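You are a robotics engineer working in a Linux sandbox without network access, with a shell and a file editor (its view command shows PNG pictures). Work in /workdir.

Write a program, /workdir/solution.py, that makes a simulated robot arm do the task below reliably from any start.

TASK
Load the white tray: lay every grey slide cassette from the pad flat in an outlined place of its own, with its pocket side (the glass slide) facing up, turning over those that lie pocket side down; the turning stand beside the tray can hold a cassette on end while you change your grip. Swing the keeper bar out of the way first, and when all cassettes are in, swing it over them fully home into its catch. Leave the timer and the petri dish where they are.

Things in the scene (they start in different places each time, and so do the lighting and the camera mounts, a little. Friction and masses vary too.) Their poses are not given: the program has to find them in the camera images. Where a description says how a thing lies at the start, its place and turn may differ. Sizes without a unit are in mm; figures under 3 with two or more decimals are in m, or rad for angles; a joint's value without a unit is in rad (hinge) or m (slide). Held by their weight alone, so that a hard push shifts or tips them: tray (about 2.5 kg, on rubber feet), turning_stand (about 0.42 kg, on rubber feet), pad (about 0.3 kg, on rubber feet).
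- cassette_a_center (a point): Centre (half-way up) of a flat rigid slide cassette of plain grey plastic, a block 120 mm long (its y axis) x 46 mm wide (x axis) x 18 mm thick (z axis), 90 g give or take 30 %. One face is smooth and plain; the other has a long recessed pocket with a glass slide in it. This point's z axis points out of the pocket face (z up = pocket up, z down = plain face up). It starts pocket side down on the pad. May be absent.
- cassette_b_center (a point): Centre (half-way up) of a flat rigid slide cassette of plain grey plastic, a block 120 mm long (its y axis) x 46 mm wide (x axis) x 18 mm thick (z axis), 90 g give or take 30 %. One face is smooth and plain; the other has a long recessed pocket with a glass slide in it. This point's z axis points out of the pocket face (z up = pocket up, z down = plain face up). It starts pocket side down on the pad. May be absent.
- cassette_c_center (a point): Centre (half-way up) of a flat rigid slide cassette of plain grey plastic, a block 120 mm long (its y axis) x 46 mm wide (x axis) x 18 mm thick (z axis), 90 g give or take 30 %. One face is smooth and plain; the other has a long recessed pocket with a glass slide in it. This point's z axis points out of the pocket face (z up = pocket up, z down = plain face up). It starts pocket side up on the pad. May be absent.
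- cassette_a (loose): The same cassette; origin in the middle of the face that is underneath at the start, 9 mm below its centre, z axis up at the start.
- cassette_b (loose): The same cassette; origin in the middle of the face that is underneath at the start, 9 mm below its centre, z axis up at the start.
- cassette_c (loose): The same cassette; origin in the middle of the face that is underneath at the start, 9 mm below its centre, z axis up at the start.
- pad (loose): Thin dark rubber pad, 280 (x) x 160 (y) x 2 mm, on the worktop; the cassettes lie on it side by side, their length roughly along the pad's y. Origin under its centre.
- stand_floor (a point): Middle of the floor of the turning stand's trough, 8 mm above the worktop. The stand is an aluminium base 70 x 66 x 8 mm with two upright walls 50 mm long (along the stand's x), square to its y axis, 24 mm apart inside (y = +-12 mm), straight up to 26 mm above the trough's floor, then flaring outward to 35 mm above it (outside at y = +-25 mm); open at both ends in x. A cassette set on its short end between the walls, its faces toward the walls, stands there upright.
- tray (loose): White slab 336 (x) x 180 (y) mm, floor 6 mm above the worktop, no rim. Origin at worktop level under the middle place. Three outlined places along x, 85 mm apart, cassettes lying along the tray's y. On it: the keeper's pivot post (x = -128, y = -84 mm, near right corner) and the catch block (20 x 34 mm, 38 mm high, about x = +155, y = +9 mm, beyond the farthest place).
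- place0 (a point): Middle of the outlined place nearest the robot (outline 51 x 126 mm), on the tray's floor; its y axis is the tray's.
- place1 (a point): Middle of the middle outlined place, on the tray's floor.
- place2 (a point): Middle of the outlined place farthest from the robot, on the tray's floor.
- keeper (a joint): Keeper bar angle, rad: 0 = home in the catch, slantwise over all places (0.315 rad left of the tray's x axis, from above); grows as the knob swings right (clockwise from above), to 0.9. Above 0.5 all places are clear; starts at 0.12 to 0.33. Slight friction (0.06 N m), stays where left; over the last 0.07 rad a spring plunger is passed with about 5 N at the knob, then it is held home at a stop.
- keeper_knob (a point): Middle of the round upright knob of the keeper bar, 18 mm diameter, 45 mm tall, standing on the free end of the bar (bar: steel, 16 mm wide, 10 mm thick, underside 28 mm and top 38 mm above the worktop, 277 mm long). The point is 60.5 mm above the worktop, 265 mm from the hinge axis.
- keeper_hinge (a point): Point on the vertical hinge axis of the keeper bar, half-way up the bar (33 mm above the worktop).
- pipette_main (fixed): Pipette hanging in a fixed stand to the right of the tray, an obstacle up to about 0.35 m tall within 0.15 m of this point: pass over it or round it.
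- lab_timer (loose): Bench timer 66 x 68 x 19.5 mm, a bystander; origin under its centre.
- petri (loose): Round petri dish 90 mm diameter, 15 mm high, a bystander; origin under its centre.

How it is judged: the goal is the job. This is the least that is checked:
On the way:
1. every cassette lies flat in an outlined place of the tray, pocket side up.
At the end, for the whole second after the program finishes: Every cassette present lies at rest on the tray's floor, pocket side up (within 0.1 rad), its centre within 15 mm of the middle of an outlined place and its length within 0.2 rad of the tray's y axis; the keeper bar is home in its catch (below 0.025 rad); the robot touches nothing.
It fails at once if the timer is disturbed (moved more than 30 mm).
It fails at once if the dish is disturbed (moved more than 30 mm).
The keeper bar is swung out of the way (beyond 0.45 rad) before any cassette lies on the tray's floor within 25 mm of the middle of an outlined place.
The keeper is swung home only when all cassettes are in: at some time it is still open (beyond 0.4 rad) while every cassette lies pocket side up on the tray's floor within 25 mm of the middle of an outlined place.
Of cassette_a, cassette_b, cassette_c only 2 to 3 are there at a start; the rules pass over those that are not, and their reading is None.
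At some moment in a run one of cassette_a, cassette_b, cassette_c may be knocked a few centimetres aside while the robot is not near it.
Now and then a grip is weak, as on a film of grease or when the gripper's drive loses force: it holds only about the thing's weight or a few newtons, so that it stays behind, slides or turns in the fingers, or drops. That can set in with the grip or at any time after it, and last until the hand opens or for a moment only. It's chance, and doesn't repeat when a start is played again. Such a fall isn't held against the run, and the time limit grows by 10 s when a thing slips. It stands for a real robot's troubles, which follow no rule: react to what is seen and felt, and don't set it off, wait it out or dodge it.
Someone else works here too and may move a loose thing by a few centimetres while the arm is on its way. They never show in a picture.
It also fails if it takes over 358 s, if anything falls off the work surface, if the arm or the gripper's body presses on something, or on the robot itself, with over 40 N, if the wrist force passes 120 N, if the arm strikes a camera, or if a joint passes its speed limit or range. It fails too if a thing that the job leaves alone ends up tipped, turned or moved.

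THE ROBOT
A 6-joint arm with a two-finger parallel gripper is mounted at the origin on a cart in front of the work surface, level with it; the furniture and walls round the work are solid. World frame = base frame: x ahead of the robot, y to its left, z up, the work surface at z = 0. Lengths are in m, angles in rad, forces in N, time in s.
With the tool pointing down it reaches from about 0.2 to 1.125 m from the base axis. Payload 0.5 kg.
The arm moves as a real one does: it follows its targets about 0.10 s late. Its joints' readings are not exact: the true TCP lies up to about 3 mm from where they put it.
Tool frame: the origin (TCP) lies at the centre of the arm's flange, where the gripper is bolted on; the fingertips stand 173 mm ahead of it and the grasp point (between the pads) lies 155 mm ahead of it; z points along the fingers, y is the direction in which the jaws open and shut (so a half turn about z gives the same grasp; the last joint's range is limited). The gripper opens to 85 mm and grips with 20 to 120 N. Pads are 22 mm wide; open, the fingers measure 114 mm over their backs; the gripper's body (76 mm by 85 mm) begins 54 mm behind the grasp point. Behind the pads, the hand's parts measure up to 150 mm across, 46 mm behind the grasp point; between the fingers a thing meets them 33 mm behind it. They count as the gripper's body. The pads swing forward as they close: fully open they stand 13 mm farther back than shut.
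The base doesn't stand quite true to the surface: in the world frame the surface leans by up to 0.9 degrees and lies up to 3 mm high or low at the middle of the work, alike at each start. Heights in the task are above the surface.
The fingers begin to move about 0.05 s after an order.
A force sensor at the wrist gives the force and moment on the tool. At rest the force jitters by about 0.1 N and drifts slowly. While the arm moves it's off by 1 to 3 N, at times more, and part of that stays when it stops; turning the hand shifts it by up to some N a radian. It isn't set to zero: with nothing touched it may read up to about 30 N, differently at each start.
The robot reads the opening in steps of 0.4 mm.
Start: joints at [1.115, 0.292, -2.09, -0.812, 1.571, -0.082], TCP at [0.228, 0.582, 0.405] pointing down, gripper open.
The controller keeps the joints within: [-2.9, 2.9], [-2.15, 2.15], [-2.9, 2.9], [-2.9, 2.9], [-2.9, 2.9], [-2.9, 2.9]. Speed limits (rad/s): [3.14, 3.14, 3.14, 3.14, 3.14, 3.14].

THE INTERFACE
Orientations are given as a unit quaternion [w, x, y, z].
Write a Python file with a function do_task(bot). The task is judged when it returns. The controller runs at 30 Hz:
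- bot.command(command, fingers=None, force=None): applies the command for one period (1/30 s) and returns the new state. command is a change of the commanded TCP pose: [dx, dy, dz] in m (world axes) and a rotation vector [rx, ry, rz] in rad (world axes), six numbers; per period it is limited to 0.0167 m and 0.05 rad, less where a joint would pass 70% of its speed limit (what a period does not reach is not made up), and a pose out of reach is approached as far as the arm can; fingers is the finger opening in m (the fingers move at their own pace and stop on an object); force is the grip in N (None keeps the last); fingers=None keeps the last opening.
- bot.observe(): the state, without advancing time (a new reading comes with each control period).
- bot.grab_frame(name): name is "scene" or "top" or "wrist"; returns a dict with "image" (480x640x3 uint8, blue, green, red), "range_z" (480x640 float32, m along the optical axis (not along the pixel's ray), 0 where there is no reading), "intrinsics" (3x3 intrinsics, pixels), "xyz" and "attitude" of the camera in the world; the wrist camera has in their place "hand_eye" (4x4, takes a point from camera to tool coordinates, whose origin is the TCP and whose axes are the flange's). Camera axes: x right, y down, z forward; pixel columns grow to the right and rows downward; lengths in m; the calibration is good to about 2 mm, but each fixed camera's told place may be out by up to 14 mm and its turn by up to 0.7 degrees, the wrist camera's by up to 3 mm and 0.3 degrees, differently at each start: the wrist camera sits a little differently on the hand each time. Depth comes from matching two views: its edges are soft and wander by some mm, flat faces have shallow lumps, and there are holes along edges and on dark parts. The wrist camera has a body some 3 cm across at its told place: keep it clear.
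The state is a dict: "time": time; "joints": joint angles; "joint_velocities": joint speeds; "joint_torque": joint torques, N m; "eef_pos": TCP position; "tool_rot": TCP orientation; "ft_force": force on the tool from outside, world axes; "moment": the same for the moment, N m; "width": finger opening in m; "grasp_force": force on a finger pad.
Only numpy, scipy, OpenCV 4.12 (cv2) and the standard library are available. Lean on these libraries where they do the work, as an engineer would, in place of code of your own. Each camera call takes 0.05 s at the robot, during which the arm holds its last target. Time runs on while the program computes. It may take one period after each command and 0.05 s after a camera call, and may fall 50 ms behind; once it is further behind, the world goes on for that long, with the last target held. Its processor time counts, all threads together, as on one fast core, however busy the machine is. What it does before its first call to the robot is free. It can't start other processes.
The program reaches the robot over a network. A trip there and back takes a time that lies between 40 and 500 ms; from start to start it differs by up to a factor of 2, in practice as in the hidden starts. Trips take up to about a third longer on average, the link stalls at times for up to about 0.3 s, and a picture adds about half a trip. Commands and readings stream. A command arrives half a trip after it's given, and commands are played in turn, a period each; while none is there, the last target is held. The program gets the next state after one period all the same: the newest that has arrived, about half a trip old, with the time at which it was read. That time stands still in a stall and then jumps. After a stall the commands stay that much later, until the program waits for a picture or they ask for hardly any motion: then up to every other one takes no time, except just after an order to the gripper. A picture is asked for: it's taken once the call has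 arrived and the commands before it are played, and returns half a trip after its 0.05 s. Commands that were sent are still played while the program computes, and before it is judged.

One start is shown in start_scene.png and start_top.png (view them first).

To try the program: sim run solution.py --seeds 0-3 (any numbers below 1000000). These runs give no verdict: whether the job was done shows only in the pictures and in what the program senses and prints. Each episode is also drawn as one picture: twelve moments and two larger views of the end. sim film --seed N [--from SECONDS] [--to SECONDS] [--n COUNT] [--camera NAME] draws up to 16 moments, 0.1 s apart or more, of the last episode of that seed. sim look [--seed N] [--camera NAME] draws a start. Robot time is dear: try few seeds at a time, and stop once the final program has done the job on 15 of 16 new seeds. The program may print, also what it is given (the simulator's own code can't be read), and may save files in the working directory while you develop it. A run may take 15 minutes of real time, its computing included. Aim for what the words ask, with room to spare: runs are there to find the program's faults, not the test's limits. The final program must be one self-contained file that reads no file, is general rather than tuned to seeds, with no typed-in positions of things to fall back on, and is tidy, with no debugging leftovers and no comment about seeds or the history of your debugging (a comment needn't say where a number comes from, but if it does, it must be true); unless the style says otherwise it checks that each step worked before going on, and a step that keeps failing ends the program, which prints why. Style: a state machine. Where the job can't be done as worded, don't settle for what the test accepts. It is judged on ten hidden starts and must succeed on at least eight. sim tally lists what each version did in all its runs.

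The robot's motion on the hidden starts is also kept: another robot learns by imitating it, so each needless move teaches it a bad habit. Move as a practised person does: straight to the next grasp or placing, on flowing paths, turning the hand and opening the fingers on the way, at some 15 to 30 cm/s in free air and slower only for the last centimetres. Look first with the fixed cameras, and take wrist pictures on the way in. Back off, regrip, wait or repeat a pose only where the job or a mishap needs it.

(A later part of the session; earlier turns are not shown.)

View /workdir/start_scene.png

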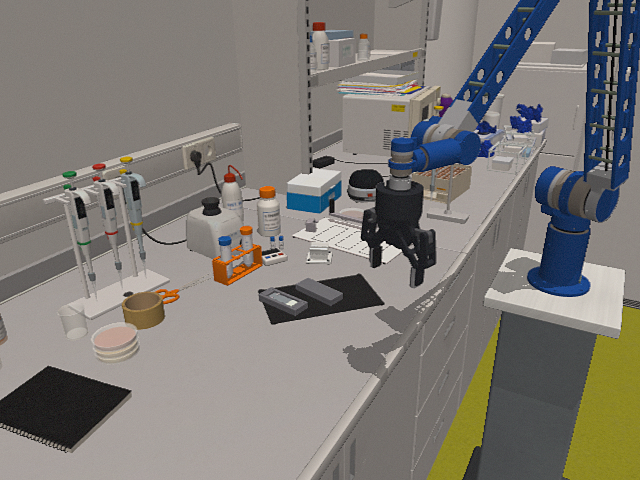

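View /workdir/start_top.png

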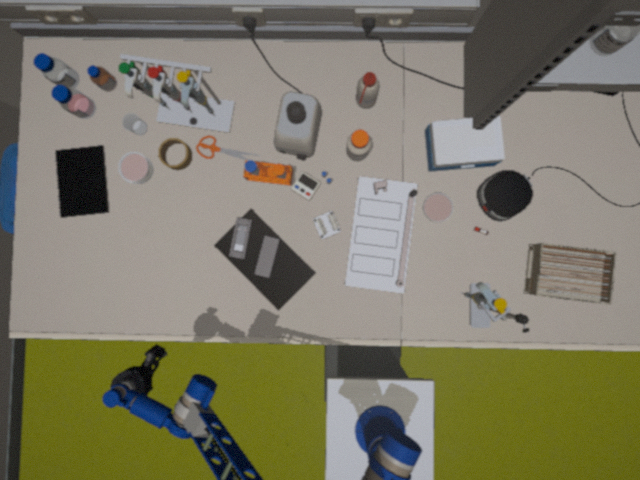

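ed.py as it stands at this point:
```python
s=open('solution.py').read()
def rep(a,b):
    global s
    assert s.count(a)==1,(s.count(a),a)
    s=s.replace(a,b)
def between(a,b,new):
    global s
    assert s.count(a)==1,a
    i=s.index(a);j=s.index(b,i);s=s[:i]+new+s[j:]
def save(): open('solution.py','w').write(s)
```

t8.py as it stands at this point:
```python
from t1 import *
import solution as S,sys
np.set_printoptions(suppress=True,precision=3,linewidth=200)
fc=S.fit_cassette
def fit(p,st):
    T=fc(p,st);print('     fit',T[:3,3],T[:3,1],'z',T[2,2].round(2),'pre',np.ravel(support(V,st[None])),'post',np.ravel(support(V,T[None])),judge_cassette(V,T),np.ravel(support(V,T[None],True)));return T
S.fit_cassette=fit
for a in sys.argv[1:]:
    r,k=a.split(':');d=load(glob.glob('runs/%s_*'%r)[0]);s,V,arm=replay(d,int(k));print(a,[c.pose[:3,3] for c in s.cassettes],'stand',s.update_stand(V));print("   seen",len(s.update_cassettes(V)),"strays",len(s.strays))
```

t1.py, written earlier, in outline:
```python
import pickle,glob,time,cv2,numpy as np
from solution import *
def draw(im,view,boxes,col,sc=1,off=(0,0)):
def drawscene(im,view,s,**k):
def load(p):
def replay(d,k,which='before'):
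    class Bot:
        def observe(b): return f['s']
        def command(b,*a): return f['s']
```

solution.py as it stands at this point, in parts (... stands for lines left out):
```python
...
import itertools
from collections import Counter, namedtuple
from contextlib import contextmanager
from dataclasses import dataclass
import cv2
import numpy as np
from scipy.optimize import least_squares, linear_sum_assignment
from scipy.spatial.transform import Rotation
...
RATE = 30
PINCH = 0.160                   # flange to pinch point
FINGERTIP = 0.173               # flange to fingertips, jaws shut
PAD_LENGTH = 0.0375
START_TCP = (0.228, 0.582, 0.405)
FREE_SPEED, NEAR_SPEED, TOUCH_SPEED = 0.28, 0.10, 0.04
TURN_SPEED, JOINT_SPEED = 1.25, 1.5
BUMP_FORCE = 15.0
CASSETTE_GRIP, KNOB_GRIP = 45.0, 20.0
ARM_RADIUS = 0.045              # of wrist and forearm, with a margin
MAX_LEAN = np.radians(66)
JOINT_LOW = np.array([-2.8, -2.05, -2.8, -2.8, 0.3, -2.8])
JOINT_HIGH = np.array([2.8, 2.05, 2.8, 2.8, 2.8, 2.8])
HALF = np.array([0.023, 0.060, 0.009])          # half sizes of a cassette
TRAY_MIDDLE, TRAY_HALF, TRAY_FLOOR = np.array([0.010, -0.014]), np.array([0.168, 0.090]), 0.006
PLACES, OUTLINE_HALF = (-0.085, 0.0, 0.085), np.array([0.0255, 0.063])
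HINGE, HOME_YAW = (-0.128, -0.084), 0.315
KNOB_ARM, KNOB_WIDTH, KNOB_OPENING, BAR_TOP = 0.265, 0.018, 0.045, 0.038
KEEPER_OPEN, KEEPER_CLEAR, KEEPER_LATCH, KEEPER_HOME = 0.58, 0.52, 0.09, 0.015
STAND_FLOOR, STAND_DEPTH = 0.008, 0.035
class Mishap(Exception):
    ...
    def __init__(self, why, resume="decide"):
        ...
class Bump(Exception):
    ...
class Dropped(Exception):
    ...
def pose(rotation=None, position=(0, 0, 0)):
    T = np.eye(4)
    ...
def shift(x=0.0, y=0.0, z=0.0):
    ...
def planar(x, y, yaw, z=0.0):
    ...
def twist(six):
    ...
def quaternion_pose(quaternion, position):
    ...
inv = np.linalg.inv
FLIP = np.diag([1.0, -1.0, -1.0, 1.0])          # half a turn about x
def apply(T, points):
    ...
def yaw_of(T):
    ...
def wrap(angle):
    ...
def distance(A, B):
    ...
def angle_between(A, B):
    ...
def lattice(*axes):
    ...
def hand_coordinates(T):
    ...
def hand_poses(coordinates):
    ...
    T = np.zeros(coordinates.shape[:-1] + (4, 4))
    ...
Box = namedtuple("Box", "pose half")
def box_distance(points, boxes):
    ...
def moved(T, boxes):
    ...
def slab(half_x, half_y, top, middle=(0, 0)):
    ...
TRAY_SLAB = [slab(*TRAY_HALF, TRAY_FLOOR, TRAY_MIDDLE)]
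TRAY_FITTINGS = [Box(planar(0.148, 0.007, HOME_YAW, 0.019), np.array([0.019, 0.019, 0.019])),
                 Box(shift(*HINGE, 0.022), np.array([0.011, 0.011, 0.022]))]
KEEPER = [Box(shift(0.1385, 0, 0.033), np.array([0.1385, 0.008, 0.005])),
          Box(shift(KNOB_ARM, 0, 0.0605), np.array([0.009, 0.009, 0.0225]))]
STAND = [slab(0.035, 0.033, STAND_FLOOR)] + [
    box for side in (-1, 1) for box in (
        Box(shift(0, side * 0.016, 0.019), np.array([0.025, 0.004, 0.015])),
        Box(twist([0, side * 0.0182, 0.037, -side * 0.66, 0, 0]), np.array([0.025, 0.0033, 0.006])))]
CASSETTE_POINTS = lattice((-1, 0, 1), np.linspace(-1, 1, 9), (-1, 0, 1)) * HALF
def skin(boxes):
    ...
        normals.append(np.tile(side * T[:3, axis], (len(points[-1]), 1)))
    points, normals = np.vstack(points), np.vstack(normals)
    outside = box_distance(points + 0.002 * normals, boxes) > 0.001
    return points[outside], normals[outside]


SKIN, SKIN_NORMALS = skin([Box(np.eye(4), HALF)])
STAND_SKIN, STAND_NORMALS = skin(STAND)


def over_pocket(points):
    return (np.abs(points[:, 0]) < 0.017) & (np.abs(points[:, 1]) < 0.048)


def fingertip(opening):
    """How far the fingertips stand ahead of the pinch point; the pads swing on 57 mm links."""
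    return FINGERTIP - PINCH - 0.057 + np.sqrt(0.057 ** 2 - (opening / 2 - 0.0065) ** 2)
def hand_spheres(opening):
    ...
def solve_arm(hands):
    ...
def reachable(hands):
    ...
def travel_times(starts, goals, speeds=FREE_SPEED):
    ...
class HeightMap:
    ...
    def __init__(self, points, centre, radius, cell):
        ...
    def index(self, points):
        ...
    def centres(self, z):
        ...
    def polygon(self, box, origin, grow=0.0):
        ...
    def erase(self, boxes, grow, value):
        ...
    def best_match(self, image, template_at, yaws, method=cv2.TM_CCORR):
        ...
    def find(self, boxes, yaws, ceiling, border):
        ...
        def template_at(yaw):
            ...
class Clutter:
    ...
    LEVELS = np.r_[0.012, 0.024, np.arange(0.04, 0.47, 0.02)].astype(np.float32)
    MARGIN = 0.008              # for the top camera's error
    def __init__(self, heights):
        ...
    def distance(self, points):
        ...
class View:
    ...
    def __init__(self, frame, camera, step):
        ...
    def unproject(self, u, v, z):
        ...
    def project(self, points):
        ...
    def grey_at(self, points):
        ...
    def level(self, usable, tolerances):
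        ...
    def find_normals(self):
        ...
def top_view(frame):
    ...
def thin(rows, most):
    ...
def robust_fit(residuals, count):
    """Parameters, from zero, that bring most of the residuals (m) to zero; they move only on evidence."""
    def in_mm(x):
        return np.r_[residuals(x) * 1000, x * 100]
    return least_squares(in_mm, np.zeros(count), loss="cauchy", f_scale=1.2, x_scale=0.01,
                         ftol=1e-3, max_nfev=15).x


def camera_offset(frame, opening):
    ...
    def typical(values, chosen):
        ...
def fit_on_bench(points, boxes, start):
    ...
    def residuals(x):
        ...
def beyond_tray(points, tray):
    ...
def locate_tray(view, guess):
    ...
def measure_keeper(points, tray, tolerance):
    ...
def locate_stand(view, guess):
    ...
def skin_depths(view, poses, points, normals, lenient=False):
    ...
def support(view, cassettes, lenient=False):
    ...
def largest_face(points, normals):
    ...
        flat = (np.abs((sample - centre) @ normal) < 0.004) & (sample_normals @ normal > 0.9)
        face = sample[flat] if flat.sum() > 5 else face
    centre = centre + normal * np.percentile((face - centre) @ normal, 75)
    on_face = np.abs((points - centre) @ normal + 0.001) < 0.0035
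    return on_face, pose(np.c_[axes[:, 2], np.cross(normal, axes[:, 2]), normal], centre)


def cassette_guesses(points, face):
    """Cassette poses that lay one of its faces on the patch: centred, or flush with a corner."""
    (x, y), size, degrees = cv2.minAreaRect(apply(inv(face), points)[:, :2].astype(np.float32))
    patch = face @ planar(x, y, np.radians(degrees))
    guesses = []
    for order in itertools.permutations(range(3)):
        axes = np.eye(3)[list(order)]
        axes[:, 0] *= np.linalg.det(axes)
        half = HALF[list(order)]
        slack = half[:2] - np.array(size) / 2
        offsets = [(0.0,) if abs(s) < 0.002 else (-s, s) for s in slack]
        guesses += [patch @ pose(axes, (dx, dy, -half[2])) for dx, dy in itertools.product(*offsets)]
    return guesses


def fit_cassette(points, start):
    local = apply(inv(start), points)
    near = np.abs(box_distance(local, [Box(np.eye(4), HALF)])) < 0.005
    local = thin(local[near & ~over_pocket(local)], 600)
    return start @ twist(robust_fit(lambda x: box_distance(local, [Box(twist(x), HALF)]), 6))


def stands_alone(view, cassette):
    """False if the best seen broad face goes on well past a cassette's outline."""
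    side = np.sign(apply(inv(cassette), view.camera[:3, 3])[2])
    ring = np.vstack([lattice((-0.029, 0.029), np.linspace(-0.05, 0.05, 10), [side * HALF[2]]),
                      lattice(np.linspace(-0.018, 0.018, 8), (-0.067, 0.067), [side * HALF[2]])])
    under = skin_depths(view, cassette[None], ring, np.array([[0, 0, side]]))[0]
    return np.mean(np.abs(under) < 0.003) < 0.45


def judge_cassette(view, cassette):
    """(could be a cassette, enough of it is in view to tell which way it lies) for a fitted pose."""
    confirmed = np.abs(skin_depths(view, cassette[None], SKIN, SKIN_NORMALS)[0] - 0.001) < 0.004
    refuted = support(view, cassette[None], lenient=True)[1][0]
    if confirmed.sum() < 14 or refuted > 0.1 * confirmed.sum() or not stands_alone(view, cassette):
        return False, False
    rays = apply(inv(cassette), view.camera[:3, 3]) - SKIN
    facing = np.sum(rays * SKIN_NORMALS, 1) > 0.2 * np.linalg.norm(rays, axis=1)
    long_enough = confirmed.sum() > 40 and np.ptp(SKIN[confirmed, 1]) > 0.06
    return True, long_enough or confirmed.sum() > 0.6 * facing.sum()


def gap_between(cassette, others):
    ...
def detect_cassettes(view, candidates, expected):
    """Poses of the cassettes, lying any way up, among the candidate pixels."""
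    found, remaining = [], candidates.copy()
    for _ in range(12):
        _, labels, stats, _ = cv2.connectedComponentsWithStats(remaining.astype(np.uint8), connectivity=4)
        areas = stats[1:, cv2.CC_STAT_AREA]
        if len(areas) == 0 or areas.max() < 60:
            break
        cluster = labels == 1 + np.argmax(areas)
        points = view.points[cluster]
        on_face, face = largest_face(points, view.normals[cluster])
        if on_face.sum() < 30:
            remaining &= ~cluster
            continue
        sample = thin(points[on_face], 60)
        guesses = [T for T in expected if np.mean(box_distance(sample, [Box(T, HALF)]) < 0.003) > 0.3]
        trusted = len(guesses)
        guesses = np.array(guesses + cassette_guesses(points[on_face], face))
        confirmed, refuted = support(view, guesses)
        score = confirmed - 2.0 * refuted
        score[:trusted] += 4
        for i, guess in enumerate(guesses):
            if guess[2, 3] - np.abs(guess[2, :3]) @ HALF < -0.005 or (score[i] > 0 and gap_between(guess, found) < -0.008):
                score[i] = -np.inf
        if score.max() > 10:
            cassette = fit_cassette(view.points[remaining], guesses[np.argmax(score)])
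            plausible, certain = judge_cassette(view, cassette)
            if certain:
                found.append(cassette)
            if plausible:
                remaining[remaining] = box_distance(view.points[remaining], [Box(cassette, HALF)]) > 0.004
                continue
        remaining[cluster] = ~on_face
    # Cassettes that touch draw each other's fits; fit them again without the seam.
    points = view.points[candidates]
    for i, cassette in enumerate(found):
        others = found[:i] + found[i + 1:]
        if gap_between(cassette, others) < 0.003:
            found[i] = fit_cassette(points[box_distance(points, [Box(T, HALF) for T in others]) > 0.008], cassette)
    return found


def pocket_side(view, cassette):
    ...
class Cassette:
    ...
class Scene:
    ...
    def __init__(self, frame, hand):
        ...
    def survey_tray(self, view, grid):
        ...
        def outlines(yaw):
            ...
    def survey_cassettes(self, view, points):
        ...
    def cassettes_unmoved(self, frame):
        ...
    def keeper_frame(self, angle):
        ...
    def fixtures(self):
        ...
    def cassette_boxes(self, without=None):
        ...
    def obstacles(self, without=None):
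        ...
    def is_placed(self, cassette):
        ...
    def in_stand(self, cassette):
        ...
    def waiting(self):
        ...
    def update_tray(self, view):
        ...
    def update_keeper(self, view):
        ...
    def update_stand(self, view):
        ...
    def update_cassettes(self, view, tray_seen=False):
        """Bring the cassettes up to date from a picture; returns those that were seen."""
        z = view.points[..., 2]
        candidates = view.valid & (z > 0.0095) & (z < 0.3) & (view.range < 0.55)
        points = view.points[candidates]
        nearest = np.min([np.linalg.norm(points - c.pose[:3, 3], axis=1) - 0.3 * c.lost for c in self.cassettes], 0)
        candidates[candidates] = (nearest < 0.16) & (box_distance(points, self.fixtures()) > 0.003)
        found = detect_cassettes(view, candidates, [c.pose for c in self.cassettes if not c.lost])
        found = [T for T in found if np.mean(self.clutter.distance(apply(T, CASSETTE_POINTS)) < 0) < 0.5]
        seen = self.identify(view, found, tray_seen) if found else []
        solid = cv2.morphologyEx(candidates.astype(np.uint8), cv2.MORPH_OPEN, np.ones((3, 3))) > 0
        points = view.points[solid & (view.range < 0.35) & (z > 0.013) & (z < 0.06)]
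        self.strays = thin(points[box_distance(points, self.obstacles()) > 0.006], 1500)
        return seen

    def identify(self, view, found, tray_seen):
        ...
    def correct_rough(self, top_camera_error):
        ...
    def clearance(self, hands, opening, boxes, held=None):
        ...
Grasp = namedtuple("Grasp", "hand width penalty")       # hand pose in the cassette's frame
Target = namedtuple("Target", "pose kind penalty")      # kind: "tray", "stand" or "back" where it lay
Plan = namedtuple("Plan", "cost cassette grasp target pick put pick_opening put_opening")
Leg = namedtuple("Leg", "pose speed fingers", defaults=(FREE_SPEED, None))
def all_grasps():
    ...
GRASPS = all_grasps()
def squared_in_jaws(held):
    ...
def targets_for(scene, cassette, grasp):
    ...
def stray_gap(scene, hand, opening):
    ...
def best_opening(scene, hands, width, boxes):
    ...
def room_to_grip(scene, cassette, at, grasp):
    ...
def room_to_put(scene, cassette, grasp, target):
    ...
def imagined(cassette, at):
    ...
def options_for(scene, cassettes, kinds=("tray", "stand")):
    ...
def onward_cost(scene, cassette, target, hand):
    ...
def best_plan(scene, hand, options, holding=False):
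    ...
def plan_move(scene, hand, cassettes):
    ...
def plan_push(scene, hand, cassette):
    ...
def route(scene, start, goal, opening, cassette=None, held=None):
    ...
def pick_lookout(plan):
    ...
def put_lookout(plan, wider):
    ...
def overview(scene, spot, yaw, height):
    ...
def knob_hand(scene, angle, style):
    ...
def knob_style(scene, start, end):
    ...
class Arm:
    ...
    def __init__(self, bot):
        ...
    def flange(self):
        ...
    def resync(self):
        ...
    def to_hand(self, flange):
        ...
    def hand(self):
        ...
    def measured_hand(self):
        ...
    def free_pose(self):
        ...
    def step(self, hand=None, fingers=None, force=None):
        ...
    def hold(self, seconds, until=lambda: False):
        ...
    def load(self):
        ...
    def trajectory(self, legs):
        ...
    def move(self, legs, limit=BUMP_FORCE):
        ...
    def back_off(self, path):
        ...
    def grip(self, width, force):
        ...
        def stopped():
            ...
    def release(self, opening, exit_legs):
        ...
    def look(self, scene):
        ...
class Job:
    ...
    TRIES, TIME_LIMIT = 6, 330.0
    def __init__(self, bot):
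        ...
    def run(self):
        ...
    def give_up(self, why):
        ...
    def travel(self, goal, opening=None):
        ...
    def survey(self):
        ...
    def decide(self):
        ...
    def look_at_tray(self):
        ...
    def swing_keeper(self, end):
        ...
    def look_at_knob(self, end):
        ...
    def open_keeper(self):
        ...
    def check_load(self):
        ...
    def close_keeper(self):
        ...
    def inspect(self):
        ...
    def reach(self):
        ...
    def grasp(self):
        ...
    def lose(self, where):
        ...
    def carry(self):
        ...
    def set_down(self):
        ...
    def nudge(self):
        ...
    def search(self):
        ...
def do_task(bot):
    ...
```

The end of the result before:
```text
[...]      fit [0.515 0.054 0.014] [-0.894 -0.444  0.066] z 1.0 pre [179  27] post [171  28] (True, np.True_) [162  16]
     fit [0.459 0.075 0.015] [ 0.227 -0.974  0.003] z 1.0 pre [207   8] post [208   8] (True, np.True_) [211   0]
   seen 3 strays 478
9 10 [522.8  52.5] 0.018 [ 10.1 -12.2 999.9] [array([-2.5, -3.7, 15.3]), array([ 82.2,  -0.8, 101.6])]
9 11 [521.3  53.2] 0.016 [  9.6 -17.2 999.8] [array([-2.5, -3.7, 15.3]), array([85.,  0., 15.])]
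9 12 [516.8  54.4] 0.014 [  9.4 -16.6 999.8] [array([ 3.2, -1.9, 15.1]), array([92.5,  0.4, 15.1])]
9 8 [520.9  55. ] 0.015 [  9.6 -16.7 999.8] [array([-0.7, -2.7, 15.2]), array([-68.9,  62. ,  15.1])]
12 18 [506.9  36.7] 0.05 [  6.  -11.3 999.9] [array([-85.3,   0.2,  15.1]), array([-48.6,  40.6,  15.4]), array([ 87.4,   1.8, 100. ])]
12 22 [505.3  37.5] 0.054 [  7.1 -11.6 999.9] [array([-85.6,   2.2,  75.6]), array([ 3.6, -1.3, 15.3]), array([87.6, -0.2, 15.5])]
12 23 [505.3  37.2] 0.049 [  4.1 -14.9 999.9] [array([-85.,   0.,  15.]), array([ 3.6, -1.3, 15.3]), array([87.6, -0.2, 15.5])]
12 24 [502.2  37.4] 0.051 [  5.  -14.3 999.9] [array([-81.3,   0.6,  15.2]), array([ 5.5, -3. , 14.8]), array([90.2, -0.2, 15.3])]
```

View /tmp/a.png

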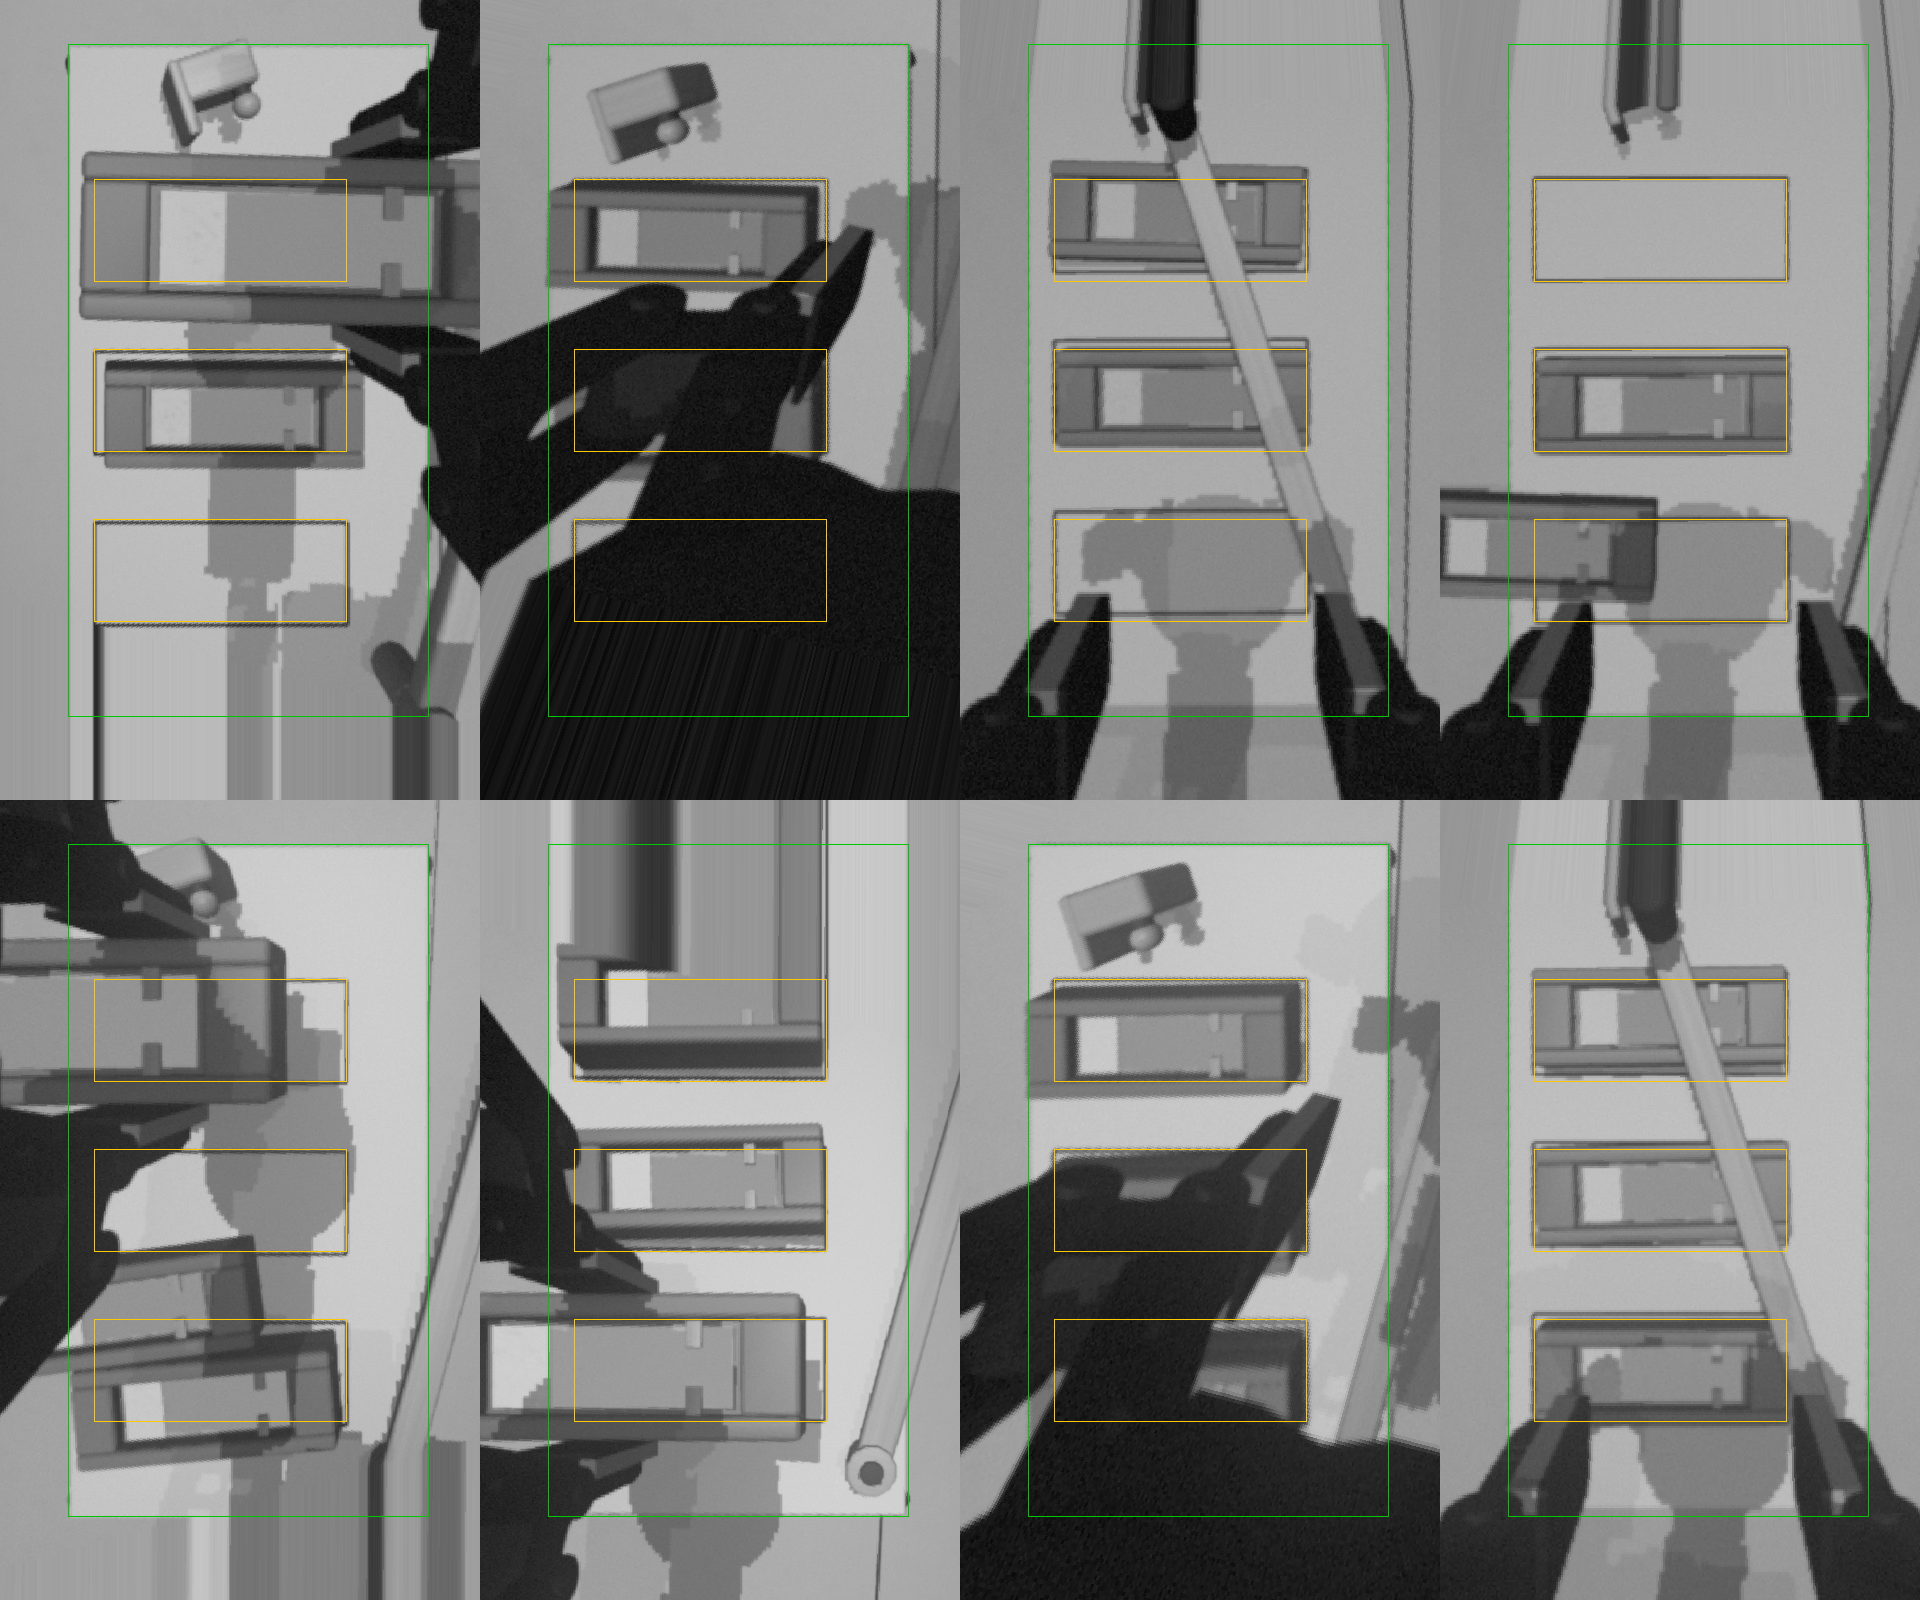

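```bash
cd /workdir; python3 - <<'E'
from ed import *
rep("ftol=1e-3, max_nfev=15","ftol=1e-4, max_nfev=20")
between("def cassette_guesses(","def fit_cassette",'''def cassette_guesses(points, face):
    """Cassette poses that lay one of its faces on the patch: centred, or flush with a corner."""
    flat = apply(inv(face), points)[:, :2].astype(np.float32)
    (x, y), size, degrees = cv2.minAreaRect(flat)
    patch = face @ planar(x, y, np.radians(degrees))
    guesses = []
    for order in itertools.permutations(range(3)):
        axes = np.eye(3)[list(order)]
        axes[:, 0] *= np.linalg.det(axes)
        half = HALF[list(order)]
        slack = half[:2] - np.array(size) / 2
        offsets = [(0.0,) if abs(s) < 0.002 else (-s, s) for s in slack]
        guesses += [patch @ pose(axes, (dx, dy, -half[2])) for dx, dy in itertools.product(*offsets)]
    if min(size) > 2 * HALF[0] + 0.008:
        # Several cassettes that touch: lay one along each straight stretch of the patch's outline.
        for start, end in straight_edges(flat):
            along = np.arctan2(*(end - start)[::-1])
            for corner, sense in ((start, 1), (end, -1)):
                edge = face @ planar(*corner, along, -HALF[2])
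                guesses += [edge @ planar(sense * HALF[1], side * HALF[0], np.pi / 2) for side in (-1, 1)]
                guesses += [edge @ shift(sense * HALF[0], side * HALF[1]) for side in (-1, 1)]
    return guesses


def straight_edges(flat, cell=0.002):
    """The ends of the longer straight stretches in the outline of a flat patch of points."""
    corner = flat.min(0) - 4 * cell
    columns, rows = np.rint((flat - corner) / cell).astype(int).T
    mask = np.zeros((rows.max() + 5, columns.max() + 5), np.uint8)
    mask[rows, columns] = 1
    mask = cv2.morphologyEx(mask, cv2.MORPH_CLOSE, np.ones((3, 3)))
    outline = max(cv2.findContours(mask, cv2.RETR_EXTERNAL, cv2.CHAIN_APPROX_NONE)[0], key=cv2.contourArea)
    vertices = corner + cell * cv2.approxPolyDP(outline, 2.0, True)[:, 0]
    return [(a, b) for a, b in zip(vertices, np.roll(vertices, -1, 0)) if np.linalg.norm(b - a) > 0.035]


''')
between("def stands_alone(","def judge_cassette",'''def surroundings(view, cassettes):
    """Per cassette pose, at how many points just outside its broad face the surface falls away, and goes on."""
    under = skin_depths(view, cassettes, RING, np.sign(RING) * (0, 0, 1))
    return np.sum(under > 0.006, 1), np.sum(np.abs(under) < 0.003, 1)


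''')
rep("STAND_SKIN, STAND_NORMALS = skin(STAND)\n","""STAND_SKIN, STAND_NORMALS = skin(STAND)
RING = np.vstack([lattice((-0.028, 0.028), np.linspace(-0.055, 0.055, 14), (-HALF[2], HALF[2])),
                  lattice(np.linspace(-0.018, 0.018, 6), (-0.066, 0.066), (-HALF[2], HALF[2]))])
""")
rep("""    if confirmed.sum() < 14 or refuted > 0.1 * confirmed.sum() or not stands_alone(view, cassette):""","""    goes_on = surroundings(view, cassette[None])[1][0]
    if confirmed.sum() < 14 or refuted > 1 + 0.06 * confirmed.sum() or goes_on > len(RING) / 4:""")
rep("        score = confirmed - 2.0 * refuted\n","        score = confirmed - 2.0 * refuted + surroundings(view, guesses)[0] * (confirmed > 60)\n")
between("        for i, guess in enumerate(guesses):\n","            plausible, certain","""        score[guesses[:, 2, 3] - np.abs(guesses[:, 2, :3]) @ HALF < -0.005] = 0      # sunk into the worktop
        free = (guesses[i] for i in np.argsort(-score) if score[i] > 10 and gap_between(guesses[i], found) > -0.008)
        guess = next(free, None)
        if guess is not None:
            cassette = fit_cassette(view.points[remaining], guess)
""")
rep("""        candidates[candidates] = (nearest < 0.16) & (box_distance(points, self.fixtures()) > 0.003)
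""","""        wanted = (nearest < 0.16) & (box_distance(points, self.fixtures()) > 0.003)
        high = wanted & (points[:, 2] > 0.03)
        wanted[high] = self.clutter.distance(points[high]) > 0.004
        candidates[candidates] = wanted
""")
save()
E
python3 t8.py 11:15 12:10 12:11 12:16 12:17 12:18 | cut -c1-150
python3 - <<'E'
from t1 import *
np.set_printoptions(suppress=True,precision=4,linewidth=200)
for a in ('12:4','12:9','11:2','9:4','2:4'):
    r,k=a.split(':');d=load(glob.glob('runs/%s_*'%r)[0]);s,v,arm=replay(d,int(k))
    pts=v.points[v.valid&(v.points[...,2]<.048)];sc,st=HeightMap(pts,s.stand[:2,3],.125,.0025).find(STAND,yaw_of(s.stand)+np.arange(-6,7)*.09,.035,.004);print(a,sc,st[:2,3],yaw_of(st),s.stand[:2,3],yaw_of(s.stand),s.update_stand(v),s.stand[:2,3],yaw_of(s.stand))
E
```

```text
11:15 [array([ 0.463, -0.084,  0.015]), array([ 0.376, -0.287,  0.011])] stand False
     fit [ 0.43  -0.058  0.015] [-0.145 -0.989 -0.001] z 1.0 pre [158   1] post [150   7] (True, np.True_) [157   0]
     fit [ 0.469 -0.085  0.015] [0.191 0.982 0.001] z 1.0 pre [135  17] post [149  10] (True, np.True_) [159   0]
     fit [ 0.427 -0.057  0.015] [-0.145 -0.989 -0.002] z 1.0 pre [150   7] post [154   4] (True, np.True_) [157   0]
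     fit [ 0.468 -0.085  0.015] [0.161 0.987 0.001] z 1.0 pre [149  10] post [153   7] (True, np.True_) [160   0]
   seen 1 strays 1500
12:10 [array([0.421, 0.034, 0.015]), array([0.508, 0.036, 0.015]), array([0.444, 0.204, 0.068])] stand False
     fit [0.445 0.204 0.069] [ 0.003  0.005 -1.   ] z 0.0 pre [146   4] post [130  17] (True, np.True_) [141   2]
     fit [0.418 0.033 0.015] [ 0.132 -0.991 -0.006] z 1.0 pre [175   2] post [166  12] (True, np.True_) [160   0]
     fit [0.46  0.073 0.015] [ 0.199 -0.98  -0.008] z 1.0 pre [135   4] post [151   6] (True, np.True_) [145   0]
     fit [0.417 0.032 0.015] [ 0.134 -0.991 -0.006] z 1.0 pre [166  12] post [172   8] (True, np.True_) [170   0]
     fit [0.459 0.073 0.015] [ 0.194 -0.981 -0.009] z 1.0 pre [151   6] post [151   5] (True, np.True_) [142   0]
   seen 3 strays 17
12:11 [array([0.421, 0.034, 0.015]), array([0.508, 0.036, 0.015]), array([0.444, 0.204, 0.068])] stand True
     fit [0.459 0.073 0.015] [-0.169  0.986  0.008] z 1.0 pre [101   2] post [84  6] (True, np.True_) [90  0]
     fit [0.416 0.033 0.014] [ 0.103 -0.994 -0.027] z 1.0 pre [89 11] post [91 10] (True, np.True_) [95  1]
     fit [0.442 0.202 0.069] [-0.005  0.005  1.   ] z 0.01 pre [22  1] post [16  5] (True, np.True_) [20  1]
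     fit [0.461 0.073 0.015] [-0.202  0.979  0.01 ] z 1.0 pre [84  6] post [87  1] (True, np.True_) [88  0]
     fit [0.416 0.033 0.014] [ 0.106 -0.994 -0.02 ] z 1.0 pre [91 10] post [91  9] (True, np.True_) [99  0]
   seen 3 strays 15
12:16 [array([0.421, 0.034, 0.015]), array([0.46 , 0.074, 0.015]), array([0.584, 0.019, 0.009])] stand False
     fit [0.417 0.033 0.015] [ 0.102 -0.995  0.002] z 1.0 pre [190   8] post [191   4] (True, np.True_) [191   0]
     fit [0.548 0.07  0.015] [ 0.894  0.448 -0.002] z 1.0 pre [215   0] post [157   3] (True, np.True_) [159   0]
     fit [ 0.763 -0.022  0.006] [ 0.625 -0.781 -0.004] z 1.0 pre [156  51] post [151  51] (False, False) [145  47]
     fit [0.459 0.074 0.015] [ 0.207 -0.978  0.002] z 1.0 pre [213   5] post [215   2] (True, np.True_) [210   0]
     fit [0.818 0.074 0.071] [-0.01  -0.023 -1.   ] z 0.01 pre [76 30] post [86 17] (False, False) [49 12]
     fit [0.859 0.213 0.059] [-0.414  0.105 -0.904] z -0.02 pre [90  7] post [89 10] (True, np.True_) [71  1]
     fit [0.774 0.348 0.082] [-0.422 -0.906 -0.029] z 0.11 pre [17  3] post [21  1] (True, np.False_) [12  0]
     fit [0.829 0.082 0.068] [ 0.105  0.15  -0.983] z 0.18 pre [57  6] post [57  5] (True, np.True_) [50  0]
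     fit [0.836 0.068 0.07 ] [ 0.007 -0.013  1.   ] z -0.01 pre [36 12] post [35  5] (True, np.False_) [35  0]
     fit [0.911 0.203 0.055] [-0.746  0.152 -0.648] z -0.07 pre [31  5] post [32  4] (True, np.False_) [27  0]
     fit [0.415 0.033 0.015] [ 0.148 -0.989  0.002] z 1.0 pre [191   4] post [190  13] (True, np.True_) [192   0]
     fit [0.55  0.071 0.015] [ 0.894  0.448 -0.002] z 1.0 pre [157   3] post [155   5] (True, np.True_) [160   0]
     fit [0.459 0.074 0.015] [ 0.208 -0.978  0.002] z 1.0 pre [215   2] post [215   2] (True, np.True_) [210   0]
   seen 3 strays 62
12:17 [array([0.421, 0.034, 0.015]), array([0.459, 0.074, 0.015]), array([0.549, 0.071, 0.015])] stand True
     fit [0.456 0.075 0.015] [ 0.212 -0.977 -0.001] z 1.0 pre [159   1] post [144  15] (True, np.True_) [157   2]
     fit [0.549 0.07  0.015] [0.903 0.43  0.001] z 1.0 pre [159   0] post [154   6] (True, np.True_) [160   0]
     fit [0.434 0.042 0.015] [-0.421  0.907  0.003] z 1.0 pre [161  44] post [105  55] (False, False) [130  30]
     fit [0.4   0.02  0.029] [-0.043 -0.93   0.364] z 0.93 pre [34  8] post [38 15] (False, False) [40  9]
     fit [0.455 0.074 0.015] [ 0.163 -0.987  0.   ] z 1.0 pre [144  15] post [144  16] (True, np.True_) [152   8]
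   seen 2 strays 16
12:18 [array([0.424, 0.033, 0.015]), array([0.456, 0.075, 0.015]), array([0.549, 0.07 , 0.015])] stand False
     fit [0.42  0.033 0.015] [ 0.052 -0.999  0.004] z 1.0 pre [176   0] post [192   3] (True, np.True_) [188   0]
     fit [0.591 0.043 0.1  ] [ 0.066 -0.998 -0.006] z 1.0 pre [107  12] post [102   7] (True, np.True_) [106   0]
     fit [0.459 0.074 0.012] [ 0.168 -0.983  0.07 ] z 1.0 pre [117  33] post [145   0] (True, np.True_) [133   0]
     fit [0.416 0.032 0.015] [ 0.135 -0.991  0.001] z 1.0 pre [192   3] post [195   1] (True, np.True_) [195   0]
     fit [0.459 0.074 0.015] [ 0.173 -0.985  0.006] z 1.0 pre [145   0] post [153   0] (True, np.True_) [152   0]
   seen 3 strays 32
12:4 0.6017041206359863 [0.4468 0.2015] 0.6325005385252492 [0.4443 0.204 ] 0.6325005385252492 False [0.4443 0.204 ] 0.6325005385252492
12:9 0.6764890551567078 [0.4463 0.2023] 0.6381510167481319 [0.4438 0.2048] 0.6381510167481319 True [0.4442 0.2047] 0.6275293173293687
11:2 0.5972972512245178 [0.4217 0.2119] 0.7183185307179586 [0.4267 0.2144] 0.6283185307179586 True [0.4229 0.2084] 0.6949795619297295
9:4 0.6109879016876221 [0.5631 0.2375] 0.7195286185672379 [0.5631 0.24  ] 0.7195286185672379 True [0.5615 0.2402] 0.7168571244678401
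2:4 0.2146381139755249 [0.463 0.196] 0.32887902047863904 [0.4505 0.226 ] 0.41887902047863906 True [0.4644 0.1951] 0.34505099463143024
```

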